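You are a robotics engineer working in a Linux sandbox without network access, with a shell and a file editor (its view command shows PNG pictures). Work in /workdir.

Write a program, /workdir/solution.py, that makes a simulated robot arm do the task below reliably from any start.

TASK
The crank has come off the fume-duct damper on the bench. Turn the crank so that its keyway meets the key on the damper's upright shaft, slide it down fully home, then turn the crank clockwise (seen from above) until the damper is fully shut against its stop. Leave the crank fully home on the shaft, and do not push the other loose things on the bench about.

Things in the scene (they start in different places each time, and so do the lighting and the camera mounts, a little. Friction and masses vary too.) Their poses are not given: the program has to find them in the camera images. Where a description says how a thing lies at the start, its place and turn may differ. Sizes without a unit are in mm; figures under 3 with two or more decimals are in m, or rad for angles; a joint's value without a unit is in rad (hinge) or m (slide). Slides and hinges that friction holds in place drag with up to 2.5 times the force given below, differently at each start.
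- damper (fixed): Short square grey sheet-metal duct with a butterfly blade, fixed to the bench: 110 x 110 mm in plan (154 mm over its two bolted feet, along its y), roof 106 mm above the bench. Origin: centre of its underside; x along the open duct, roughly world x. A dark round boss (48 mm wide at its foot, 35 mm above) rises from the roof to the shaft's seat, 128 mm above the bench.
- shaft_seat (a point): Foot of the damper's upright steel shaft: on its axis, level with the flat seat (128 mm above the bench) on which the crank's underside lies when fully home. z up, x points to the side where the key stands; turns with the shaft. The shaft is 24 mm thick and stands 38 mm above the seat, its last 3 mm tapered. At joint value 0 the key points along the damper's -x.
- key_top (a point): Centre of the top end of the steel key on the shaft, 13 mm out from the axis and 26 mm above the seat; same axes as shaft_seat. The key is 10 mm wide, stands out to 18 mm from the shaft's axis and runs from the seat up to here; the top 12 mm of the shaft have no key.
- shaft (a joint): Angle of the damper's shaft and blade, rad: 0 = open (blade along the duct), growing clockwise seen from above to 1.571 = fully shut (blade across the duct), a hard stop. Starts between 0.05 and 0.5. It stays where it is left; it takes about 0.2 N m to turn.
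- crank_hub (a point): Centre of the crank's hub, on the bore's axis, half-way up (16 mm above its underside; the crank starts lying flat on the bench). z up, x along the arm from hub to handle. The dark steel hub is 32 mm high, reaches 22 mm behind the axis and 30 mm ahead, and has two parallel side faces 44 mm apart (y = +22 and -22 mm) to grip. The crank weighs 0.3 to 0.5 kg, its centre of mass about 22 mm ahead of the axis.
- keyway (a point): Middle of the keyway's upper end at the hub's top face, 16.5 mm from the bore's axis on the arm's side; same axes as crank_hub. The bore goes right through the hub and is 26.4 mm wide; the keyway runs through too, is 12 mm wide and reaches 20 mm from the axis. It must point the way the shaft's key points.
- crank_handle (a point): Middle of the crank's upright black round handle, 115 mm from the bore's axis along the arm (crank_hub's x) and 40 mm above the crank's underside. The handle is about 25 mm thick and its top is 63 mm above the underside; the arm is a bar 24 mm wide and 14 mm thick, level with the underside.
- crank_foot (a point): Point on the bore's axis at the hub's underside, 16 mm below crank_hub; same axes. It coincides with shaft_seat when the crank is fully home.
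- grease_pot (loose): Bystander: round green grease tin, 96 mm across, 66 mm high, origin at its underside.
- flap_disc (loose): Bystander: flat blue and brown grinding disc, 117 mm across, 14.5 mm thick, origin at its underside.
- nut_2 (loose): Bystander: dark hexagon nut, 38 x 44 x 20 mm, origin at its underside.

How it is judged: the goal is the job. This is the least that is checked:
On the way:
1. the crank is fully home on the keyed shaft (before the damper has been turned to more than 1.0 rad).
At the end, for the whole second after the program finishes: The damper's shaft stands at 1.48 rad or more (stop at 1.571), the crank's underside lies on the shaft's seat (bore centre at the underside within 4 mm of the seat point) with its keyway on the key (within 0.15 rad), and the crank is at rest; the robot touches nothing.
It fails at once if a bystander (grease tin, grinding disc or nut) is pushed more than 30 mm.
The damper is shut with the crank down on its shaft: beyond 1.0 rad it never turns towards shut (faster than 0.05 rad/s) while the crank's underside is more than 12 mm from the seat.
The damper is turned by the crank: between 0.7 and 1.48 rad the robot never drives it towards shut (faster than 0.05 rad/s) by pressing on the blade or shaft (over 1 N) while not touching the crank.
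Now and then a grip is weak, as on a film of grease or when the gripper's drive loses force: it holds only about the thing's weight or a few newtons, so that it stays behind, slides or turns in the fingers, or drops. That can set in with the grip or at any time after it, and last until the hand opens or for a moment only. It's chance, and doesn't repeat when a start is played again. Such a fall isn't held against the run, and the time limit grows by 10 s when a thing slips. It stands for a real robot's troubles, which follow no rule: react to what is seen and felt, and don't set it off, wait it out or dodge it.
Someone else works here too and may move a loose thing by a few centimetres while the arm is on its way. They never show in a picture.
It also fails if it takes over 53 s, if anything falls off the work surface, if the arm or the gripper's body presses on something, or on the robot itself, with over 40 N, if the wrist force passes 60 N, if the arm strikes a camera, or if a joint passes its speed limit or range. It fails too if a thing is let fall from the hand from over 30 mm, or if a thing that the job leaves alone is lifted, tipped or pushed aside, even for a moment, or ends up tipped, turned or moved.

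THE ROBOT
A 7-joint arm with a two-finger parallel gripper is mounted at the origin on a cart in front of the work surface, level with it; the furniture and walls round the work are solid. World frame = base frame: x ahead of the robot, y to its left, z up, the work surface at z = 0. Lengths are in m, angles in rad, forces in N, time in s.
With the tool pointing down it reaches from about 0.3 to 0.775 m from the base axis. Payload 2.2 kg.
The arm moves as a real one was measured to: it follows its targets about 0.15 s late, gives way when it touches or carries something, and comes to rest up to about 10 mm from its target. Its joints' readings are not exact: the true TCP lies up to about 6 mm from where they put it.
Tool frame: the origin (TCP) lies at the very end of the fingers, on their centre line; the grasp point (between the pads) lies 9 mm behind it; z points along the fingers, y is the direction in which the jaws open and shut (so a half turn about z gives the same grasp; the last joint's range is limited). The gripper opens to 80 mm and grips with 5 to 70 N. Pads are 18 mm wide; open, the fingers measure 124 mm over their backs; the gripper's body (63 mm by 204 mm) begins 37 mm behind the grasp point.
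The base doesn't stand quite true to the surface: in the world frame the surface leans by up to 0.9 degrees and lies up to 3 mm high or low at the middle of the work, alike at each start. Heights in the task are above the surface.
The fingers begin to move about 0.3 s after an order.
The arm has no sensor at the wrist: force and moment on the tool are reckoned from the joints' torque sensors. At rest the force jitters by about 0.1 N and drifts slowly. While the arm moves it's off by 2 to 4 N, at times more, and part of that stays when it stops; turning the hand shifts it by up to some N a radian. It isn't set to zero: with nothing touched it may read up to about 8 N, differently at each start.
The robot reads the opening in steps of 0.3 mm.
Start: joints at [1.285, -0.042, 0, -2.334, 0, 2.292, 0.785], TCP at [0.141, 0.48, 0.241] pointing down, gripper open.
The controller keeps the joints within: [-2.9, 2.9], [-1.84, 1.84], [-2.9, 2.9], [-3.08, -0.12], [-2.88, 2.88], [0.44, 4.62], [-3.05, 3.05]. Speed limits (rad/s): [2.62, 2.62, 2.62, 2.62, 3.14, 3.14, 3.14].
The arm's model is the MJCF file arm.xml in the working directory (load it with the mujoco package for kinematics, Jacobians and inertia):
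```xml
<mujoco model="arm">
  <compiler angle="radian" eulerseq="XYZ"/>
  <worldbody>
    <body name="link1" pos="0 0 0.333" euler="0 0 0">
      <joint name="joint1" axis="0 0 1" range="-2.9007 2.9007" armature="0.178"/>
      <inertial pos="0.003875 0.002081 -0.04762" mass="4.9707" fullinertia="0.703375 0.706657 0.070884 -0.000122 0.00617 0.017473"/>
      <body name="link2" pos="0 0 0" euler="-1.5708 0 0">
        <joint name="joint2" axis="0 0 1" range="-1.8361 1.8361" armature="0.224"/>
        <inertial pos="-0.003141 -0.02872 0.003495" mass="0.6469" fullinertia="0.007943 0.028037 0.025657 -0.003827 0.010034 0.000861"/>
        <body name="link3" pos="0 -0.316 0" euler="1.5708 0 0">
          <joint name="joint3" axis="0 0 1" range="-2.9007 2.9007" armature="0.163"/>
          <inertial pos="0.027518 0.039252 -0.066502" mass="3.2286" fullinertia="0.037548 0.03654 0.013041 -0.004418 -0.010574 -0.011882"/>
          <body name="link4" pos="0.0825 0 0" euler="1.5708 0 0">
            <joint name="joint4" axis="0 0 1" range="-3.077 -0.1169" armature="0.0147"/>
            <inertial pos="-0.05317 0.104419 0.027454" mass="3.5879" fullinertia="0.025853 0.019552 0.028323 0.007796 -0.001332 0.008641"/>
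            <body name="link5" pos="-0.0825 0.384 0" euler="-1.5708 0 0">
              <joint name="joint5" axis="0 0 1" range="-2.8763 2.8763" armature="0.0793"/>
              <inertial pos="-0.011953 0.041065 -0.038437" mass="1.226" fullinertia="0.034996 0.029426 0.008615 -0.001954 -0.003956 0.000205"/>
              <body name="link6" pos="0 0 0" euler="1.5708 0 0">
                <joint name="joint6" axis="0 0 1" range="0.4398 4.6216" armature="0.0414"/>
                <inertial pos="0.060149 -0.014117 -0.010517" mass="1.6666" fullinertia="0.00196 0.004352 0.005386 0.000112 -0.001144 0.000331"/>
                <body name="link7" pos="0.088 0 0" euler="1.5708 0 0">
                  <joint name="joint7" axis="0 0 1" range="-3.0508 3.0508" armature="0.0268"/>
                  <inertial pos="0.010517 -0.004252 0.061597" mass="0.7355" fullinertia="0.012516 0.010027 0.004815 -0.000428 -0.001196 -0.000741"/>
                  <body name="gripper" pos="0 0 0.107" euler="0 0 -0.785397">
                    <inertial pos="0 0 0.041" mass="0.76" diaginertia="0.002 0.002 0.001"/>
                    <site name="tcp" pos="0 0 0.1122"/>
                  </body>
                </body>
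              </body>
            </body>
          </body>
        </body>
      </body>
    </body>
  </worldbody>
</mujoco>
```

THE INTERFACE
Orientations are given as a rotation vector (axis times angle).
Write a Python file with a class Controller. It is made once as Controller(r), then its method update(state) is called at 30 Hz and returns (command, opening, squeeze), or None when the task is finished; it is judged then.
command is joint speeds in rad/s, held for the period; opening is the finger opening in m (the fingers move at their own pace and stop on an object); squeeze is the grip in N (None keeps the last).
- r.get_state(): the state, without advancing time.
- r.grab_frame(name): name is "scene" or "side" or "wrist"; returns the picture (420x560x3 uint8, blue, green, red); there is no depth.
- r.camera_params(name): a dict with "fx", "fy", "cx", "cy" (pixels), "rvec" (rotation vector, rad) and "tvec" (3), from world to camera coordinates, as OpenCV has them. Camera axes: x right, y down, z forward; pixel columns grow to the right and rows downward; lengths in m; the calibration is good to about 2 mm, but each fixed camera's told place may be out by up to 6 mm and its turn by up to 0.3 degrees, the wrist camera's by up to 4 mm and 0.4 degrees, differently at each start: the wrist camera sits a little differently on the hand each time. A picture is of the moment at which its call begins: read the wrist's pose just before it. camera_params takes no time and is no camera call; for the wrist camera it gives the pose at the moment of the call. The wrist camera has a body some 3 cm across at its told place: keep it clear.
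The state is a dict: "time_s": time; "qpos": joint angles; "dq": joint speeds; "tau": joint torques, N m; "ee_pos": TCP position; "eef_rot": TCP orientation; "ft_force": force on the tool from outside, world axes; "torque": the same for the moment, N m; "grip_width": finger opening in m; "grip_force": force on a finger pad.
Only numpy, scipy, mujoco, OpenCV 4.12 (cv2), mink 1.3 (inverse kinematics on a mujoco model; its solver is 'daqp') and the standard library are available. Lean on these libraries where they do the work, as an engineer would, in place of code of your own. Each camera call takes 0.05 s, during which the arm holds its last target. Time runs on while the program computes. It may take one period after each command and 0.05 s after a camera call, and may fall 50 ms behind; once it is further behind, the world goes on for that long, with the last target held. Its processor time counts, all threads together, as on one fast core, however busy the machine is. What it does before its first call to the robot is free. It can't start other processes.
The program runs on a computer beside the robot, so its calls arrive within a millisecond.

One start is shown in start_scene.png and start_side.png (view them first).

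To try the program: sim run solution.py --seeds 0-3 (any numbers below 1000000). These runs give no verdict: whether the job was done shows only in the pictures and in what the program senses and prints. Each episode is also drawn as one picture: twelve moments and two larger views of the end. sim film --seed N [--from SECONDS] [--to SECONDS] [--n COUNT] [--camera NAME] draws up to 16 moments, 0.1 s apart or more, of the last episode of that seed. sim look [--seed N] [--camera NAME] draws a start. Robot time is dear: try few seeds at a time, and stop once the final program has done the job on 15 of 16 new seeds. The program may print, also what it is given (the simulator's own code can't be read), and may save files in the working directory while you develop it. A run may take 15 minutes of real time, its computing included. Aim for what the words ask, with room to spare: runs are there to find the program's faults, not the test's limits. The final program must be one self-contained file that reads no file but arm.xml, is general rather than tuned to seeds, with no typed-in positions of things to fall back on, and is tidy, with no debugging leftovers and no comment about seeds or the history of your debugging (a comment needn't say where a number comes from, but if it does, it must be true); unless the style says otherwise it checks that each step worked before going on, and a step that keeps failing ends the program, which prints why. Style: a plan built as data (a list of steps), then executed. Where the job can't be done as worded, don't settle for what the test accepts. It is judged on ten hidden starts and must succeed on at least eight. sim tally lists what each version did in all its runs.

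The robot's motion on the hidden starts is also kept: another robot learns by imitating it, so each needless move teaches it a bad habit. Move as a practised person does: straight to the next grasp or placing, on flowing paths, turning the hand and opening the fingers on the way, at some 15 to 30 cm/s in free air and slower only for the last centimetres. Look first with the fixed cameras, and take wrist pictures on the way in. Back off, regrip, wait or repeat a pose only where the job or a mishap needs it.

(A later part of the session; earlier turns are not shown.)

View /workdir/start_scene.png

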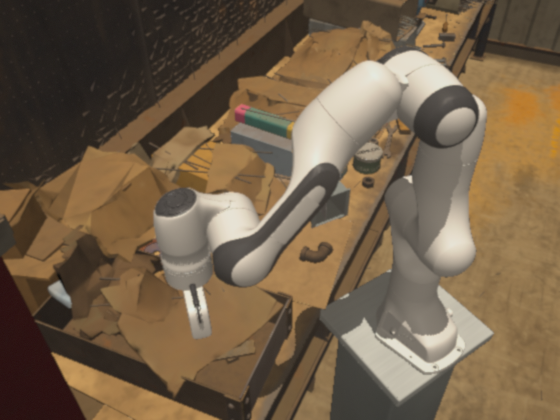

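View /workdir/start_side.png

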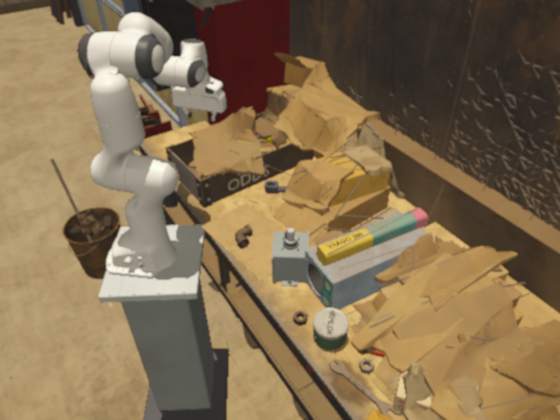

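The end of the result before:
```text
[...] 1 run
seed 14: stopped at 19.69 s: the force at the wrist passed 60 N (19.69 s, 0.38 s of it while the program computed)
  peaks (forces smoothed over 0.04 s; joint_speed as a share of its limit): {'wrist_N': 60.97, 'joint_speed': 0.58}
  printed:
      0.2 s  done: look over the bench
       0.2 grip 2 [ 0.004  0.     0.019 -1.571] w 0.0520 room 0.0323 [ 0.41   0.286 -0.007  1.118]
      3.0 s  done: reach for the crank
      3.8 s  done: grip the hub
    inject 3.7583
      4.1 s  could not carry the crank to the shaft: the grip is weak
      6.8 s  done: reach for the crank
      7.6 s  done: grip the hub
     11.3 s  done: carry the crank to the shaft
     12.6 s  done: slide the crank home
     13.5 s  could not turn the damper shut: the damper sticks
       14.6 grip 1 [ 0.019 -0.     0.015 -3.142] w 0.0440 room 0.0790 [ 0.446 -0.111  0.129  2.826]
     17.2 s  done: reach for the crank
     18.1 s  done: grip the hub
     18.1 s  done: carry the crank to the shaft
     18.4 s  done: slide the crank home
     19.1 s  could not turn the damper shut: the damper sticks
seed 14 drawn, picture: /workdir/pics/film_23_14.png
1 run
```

```bash
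cd /workdir; sim film --seed 14 --from 11 --to 19.7 --n 16 --camera wrist; sim film --seed 14 --from 11 --to 19.7 --n 16 --camera side
```

```text
picture: /workdir/pics/part_1_14.png
picture: /workdir/pics/part_2_14.png
```

View /workdir/pics/part_1_14.png

View /workdir/pics/part_2_14.png

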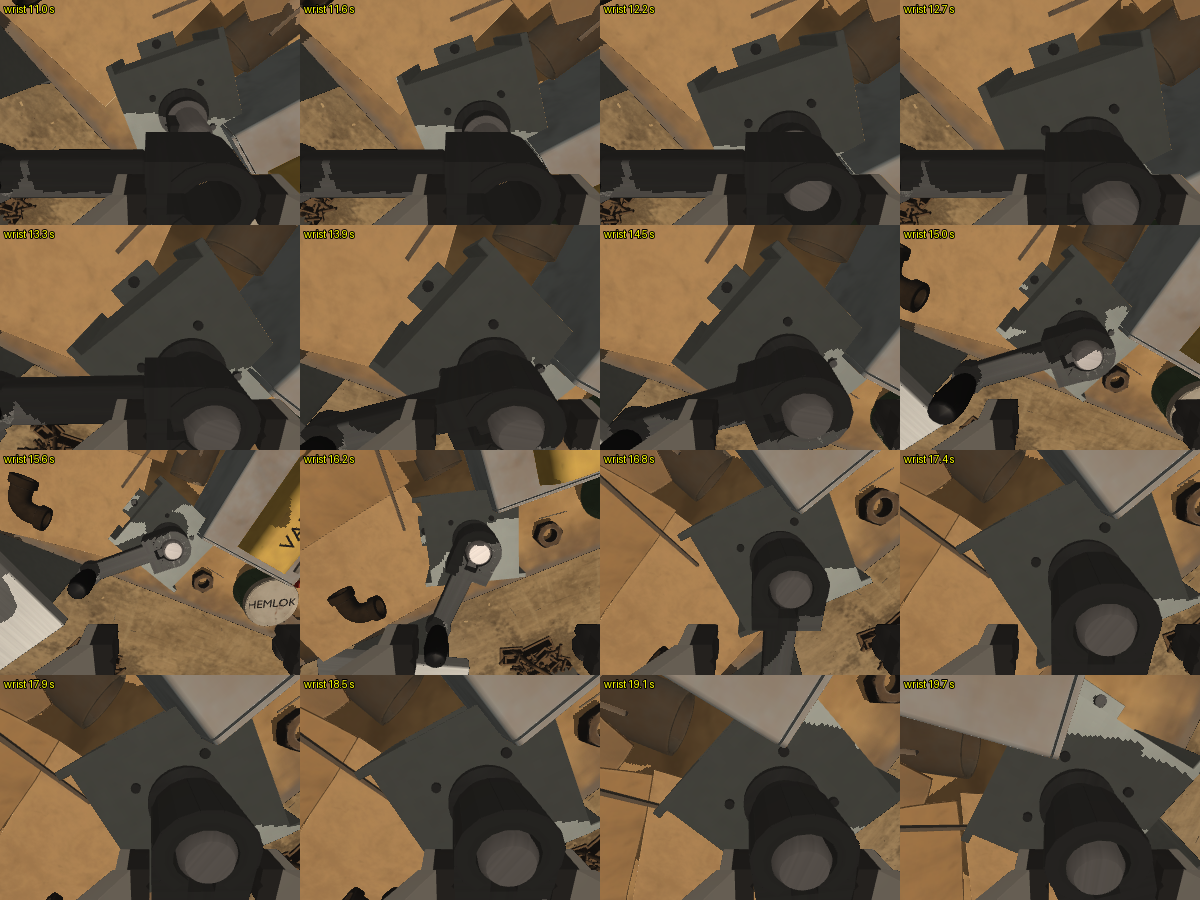

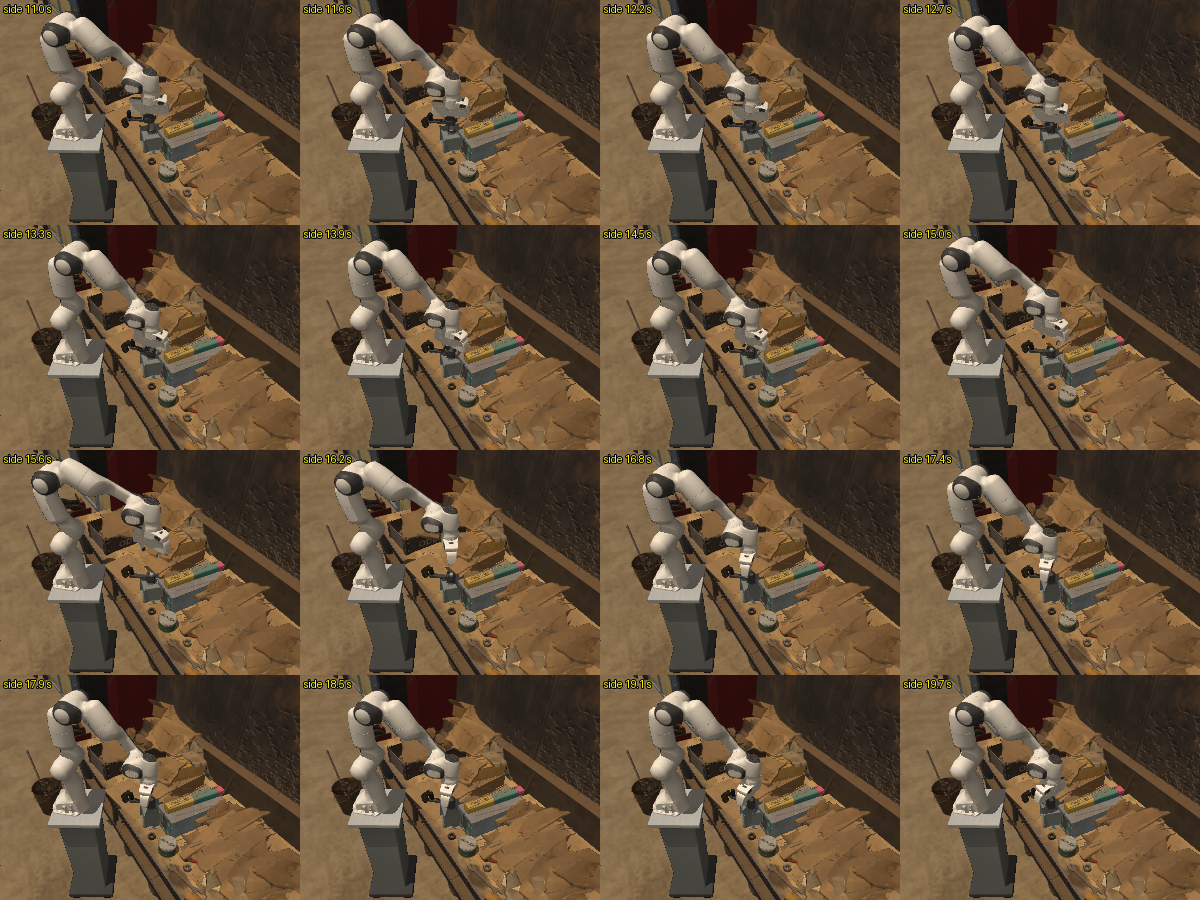

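```bash
cd /workdir; cp dev.py i4.py; cat >> i4.py <<'E'
def _i(s,o,ph,st):
    j=s.job
    if ph=='turn' and o is not None and s.arm.shortfall[3]<-.1: s.k+=1; return None
    return o
Controller.inject=_i
E
sim run i4.py --seeds 14; python show.py t -1 8 14 1 | tail -32; python show.py p -1 5.5 12 12 >/dev/null
```

View /workdir/m.png

```text
seed 14: ran (10.87 s, 0.11 s of it while the program computed)
  peaks (forces smoothed over 0.04 s; joint_speed as a share of its limit): {'wrist_N': 15.38, 'joint_speed': 0.56}
  printed:
      0.2 s  done: look over the bench
       0.2 grip 2 [ 0.004  0.     0.019 -1.571] w 0.0520 room 0.0323 [ 0.41   0.286 -0.007  1.118]
      3.0 s  done: reach for the crank
      3.8 s  done: grip the hub
      7.5 s  done: carry the crank to the shaft
      8.8 s  done: slide the crank home
    d/r_1799225052.081.pkl mount 0.95 [ 2.7  0.  -1.2] key 0.327 ptp 48 end [  53.8  397.1 -128. ] 2.277 max 0.735 feel 0
seed 14 drawn, picture: /workdir/pics/film_24_14.png
1 run
8.49 lower    [ 0.441 -0.109  0.156  1.463] sh [ 1 -1  1  2 -2 -2] F [ 1  1 -4] Mz -0.14 w 51.2 g 70 seat [-0.8  0.8  9.7] a 0.329 key 0.33
8.53 lower    [ 0.441 -0.109  0.155  1.463] sh [ 1 -1  1  2 -2 -2] F [ 1  1 -4] Mz -0.06 w 51.2 g 70 seat [-0.7  0.8  8.2] a 0.329 key 0.33
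8.56 lower    [ 0.441 -0.109  0.153  1.463] sh [ 1 -1  1  2 -2 -2] F [ 2  1 -5] Mz -0.07 w 51.2 g 70 seat [-0.7  0.8  6.7] a 0.329 key 0.33
8.59 lower    [ 0.441 -0.109  0.152  1.463] sh [ 1 -1  1  2 -2 -2] F [ 2  1 -5] Mz -0.04 w 51.2 g 70 seat [-0.7  0.8  5.2] a 0.329 key 0.33
8.62 lower    [ 0.441 -0.109  0.15   1.463] sh [ 1 -1  1  2 -2 -1] F [ 1  1 -5] Mz -0.09 w 51.2 g 70 seat [-0.7  0.8  3.7] a 0.329 key 0.33
8.66 lower    [ 0.441 -0.109  0.149  1.463] sh [ 1 -1  1  2 -2 -2] F [ 1  1 -4] Mz -0.06 w 51.2 g 70 seat [-0.7  0.9  2.2] a 0.329 key 0.33
8.69 lower    [ 0.441 -0.109  0.147  1.463] sh [ 1 -1  1  2 -2 -2] F [ 1  1 -4] Mz -0.11 w 51.2 g 70 seat [-0.7  0.8  0.7] a 0.329 key 0.33
8.72 lower    [ 0.442 -0.109  0.147  1.463] sh [ 0 -1  0  2 -1  0] F [1 1 4] Mz -0.12 w 51.2 g 70 seat [-0.1  0.7  0.3] a 0.329 key 0.33
8.76 lower    [ 0.442 -0.109  0.147  1.463] sh [ 0 -1 -2  2  0  3] F [1 1 1] Mz -0.08 w 51.2 g 70 seat [0.5 0.4 0.5] a 0.329 key 0.33
8.79 lower    [ 0.442 -0.109  0.147  1.463] sh [ 0 -1 -3  2  0  4] F [-1  1  4] Mz -0.11 w 51.2 g 70 seat [0.7 0.3 0.4] a 0.329 key 0.33
8.82 turn     [ 0.442 -0.109  0.147  1.462] sh [-1 -1 -5  2  0  4] F [-1  2  4] Mz -0.12 w 51.2 g 70 seat [0.9 0.2 0.3] a 0.325 key 0.33
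8.91 turn     [ 0.443 -0.109  0.147  1.462] sh [-1 -1 -8  2  0  6] F [-2  2  7] Mz -0.17 w 51.2 g 70 seat [1.  0.1 0.3] a 0.325 key 0.33
8.94 turn     [ 0.443 -0.109  0.147  1.462] sh [-1 -1 -9  2  1  6] F [-2  2  6] Mz -0.16 w 51.2 g 70 seat [1.  0.1 0.3] a 0.325 key 0.33
8.97 turn     [ 0.443 -0.109  0.147  1.462] sh [-1 -1 -9  2  1  6] F [-1  2  6] Mz -0.14 w 51.2 g 70 seat [1.  0.1 0.3] a 0.326 key 0.33
9.01 turn     [ 0.443 -0.109  0.147  1.459] sh [-1  0 -9  4  1  6] F [0 1 5] Mz -0.11 w 51.2 g 70 seat [1.  0.1 0.3] a 0.328 key 0.33
9.04 turn     [ 0.443 -0.109  0.147  1.454] sh [ 0  0 -7  7  1  7] F [2 0 4] Mz -0.02 w 51.2 g 70 seat [1.  0.1 0.3] a 0.333 key 0.33
9.07 turn     [ 0.443 -0.11   0.147  1.446] sh [ 0  0 -6 11  1  8] F [2 0 4] Mz 0.03 w 51.2 g 70 seat [ 1.  -0.   0.3] a 0.341 key 0.33
9.11 turn     [ 0.443 -0.109  0.147  1.434] sh [ 0  0 -4 15  1  8] F [2 0 3] Mz -0.02 w 51.2 g 70 seat [ 1.  -0.   0.3] a 0.353 key 0.33
9.14 turn     [ 0.443 -0.109  0.147  1.417] sh [ 0  0 -3 19  1  8] F [ 3 -1  2] Mz 0.02 w 51.2 g 70 seat [ 0.9 -0.1  0.3] a 0.370 key 0.33
9.18 turn     [ 0.443 -0.109  0.147  1.396] sh [ 0  0 -3 23  1  8] F [3 0 2] Mz -0.06 w 51.2 g 70 seat [ 0.9 -0.2  0.3] a 0.392 key 0.33
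9.21 turn     [ 0.443 -0.11   0.147  1.37 ] sh [ 0  0 -3 25  2  8] F [ 2 -5  1] Mz 0.03 w 51.2 g 70 seat [ 0.8 -0.4  0.3] a 0.418 key 0.33
9.24 turn     [ 0.443 -0.11   0.147  1.339] sh [ 0  1 -3 26  3  7] F [ 2 -5  1] Mz 0.07 w 51.2 g 70 seat [ 0.6 -0.9  0.3] a 0.448 key 0.33
9.28 turn     [ 0.442 -0.11   0.147  1.306] sh [ 0  1 -3 25  3  7] F [-5 -1  7] Mz 0.38 w 51.2 g 70 seat [ 0.4 -1.4  0.3] a 0.482 key 0.33
9.31 turn     [ 0.442 -0.11   0.147  1.273] sh [ 0  2 -3 19  4  6] F [-2 -1  2] Mz 0.49 w 51.2 g 70 seat [ 0.1 -1.4  0.3] a 0.515 key 0.33
9.34 turn     [ 0.442 -0.11   0.147  1.238] sh [ 0  2 -3 12  5  5] F [-3  0  3] Mz 0.43 w 51.2 g 70 seat [ 0.1 -1.4  0.3] a 0.550 key 0.33
9.38 turn     [ 0.442 -0.11   0.147  1.201] sh [ 0  2 -3  6  5  4] F [-2 -1  3] Mz 0.45 w 51.2 g 70 seat [ 0.1 -1.4  0.3] a 0.587 key 0.33
9.41 turn     [ 0.442 -0.11   0.147  1.165] sh [ 1  2 -3 -1  6  4] F [-6 -1  7] Mz 1.53 w 51.2 g 70 seat [-0.1 -1.5  0.3] a 0.623 key 0.33
9.44 turn     [ 0.442 -0.11   0.147  1.138] sh [  1   2  -3 -18   8   3] F [ 0 -4  2] Mz 2.59 w 51.2 g 70 seat [-0.4 -1.5  0.3] a 0.649 key 0.33
9.47 turn     [ 0.442 -0.11   0.147  1.119] sh [  1   2  -3 -41  10   2] F [-1 -3  5] Mz 3.32 w 51.2 g 70 seat [-0.6 -1.6  0.3] a 0.669 key 0.33
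9.51 turn     [ 0.442 -0.11   0.147  1.102] sh [  1   2  -3 -68  13   1] F [-4 -3  6] Mz 4.10 w 51.2 g 71 seat [-0.6 -1.8  0.3] a 0.686 key 0.33
9.54 turn     [ 0.442 -0.11   0.147  1.079] sh [  1   3  -3 -89  15   0] F [-5 -5  4] Mz 3.71 w 51.5 g 71 seat [-1.  -2.2  0.4] a 0.708 key 0.33
9.57 turn     [ 0.441 -0.111  0.147  1.052] sh [   2    3   -3 -105   17   -1] F [-5 -3  6] Mz 3.94 w 51.5 g 72 seat [-1.5 -2.7  0.3] a 0.735 key 0.33
```

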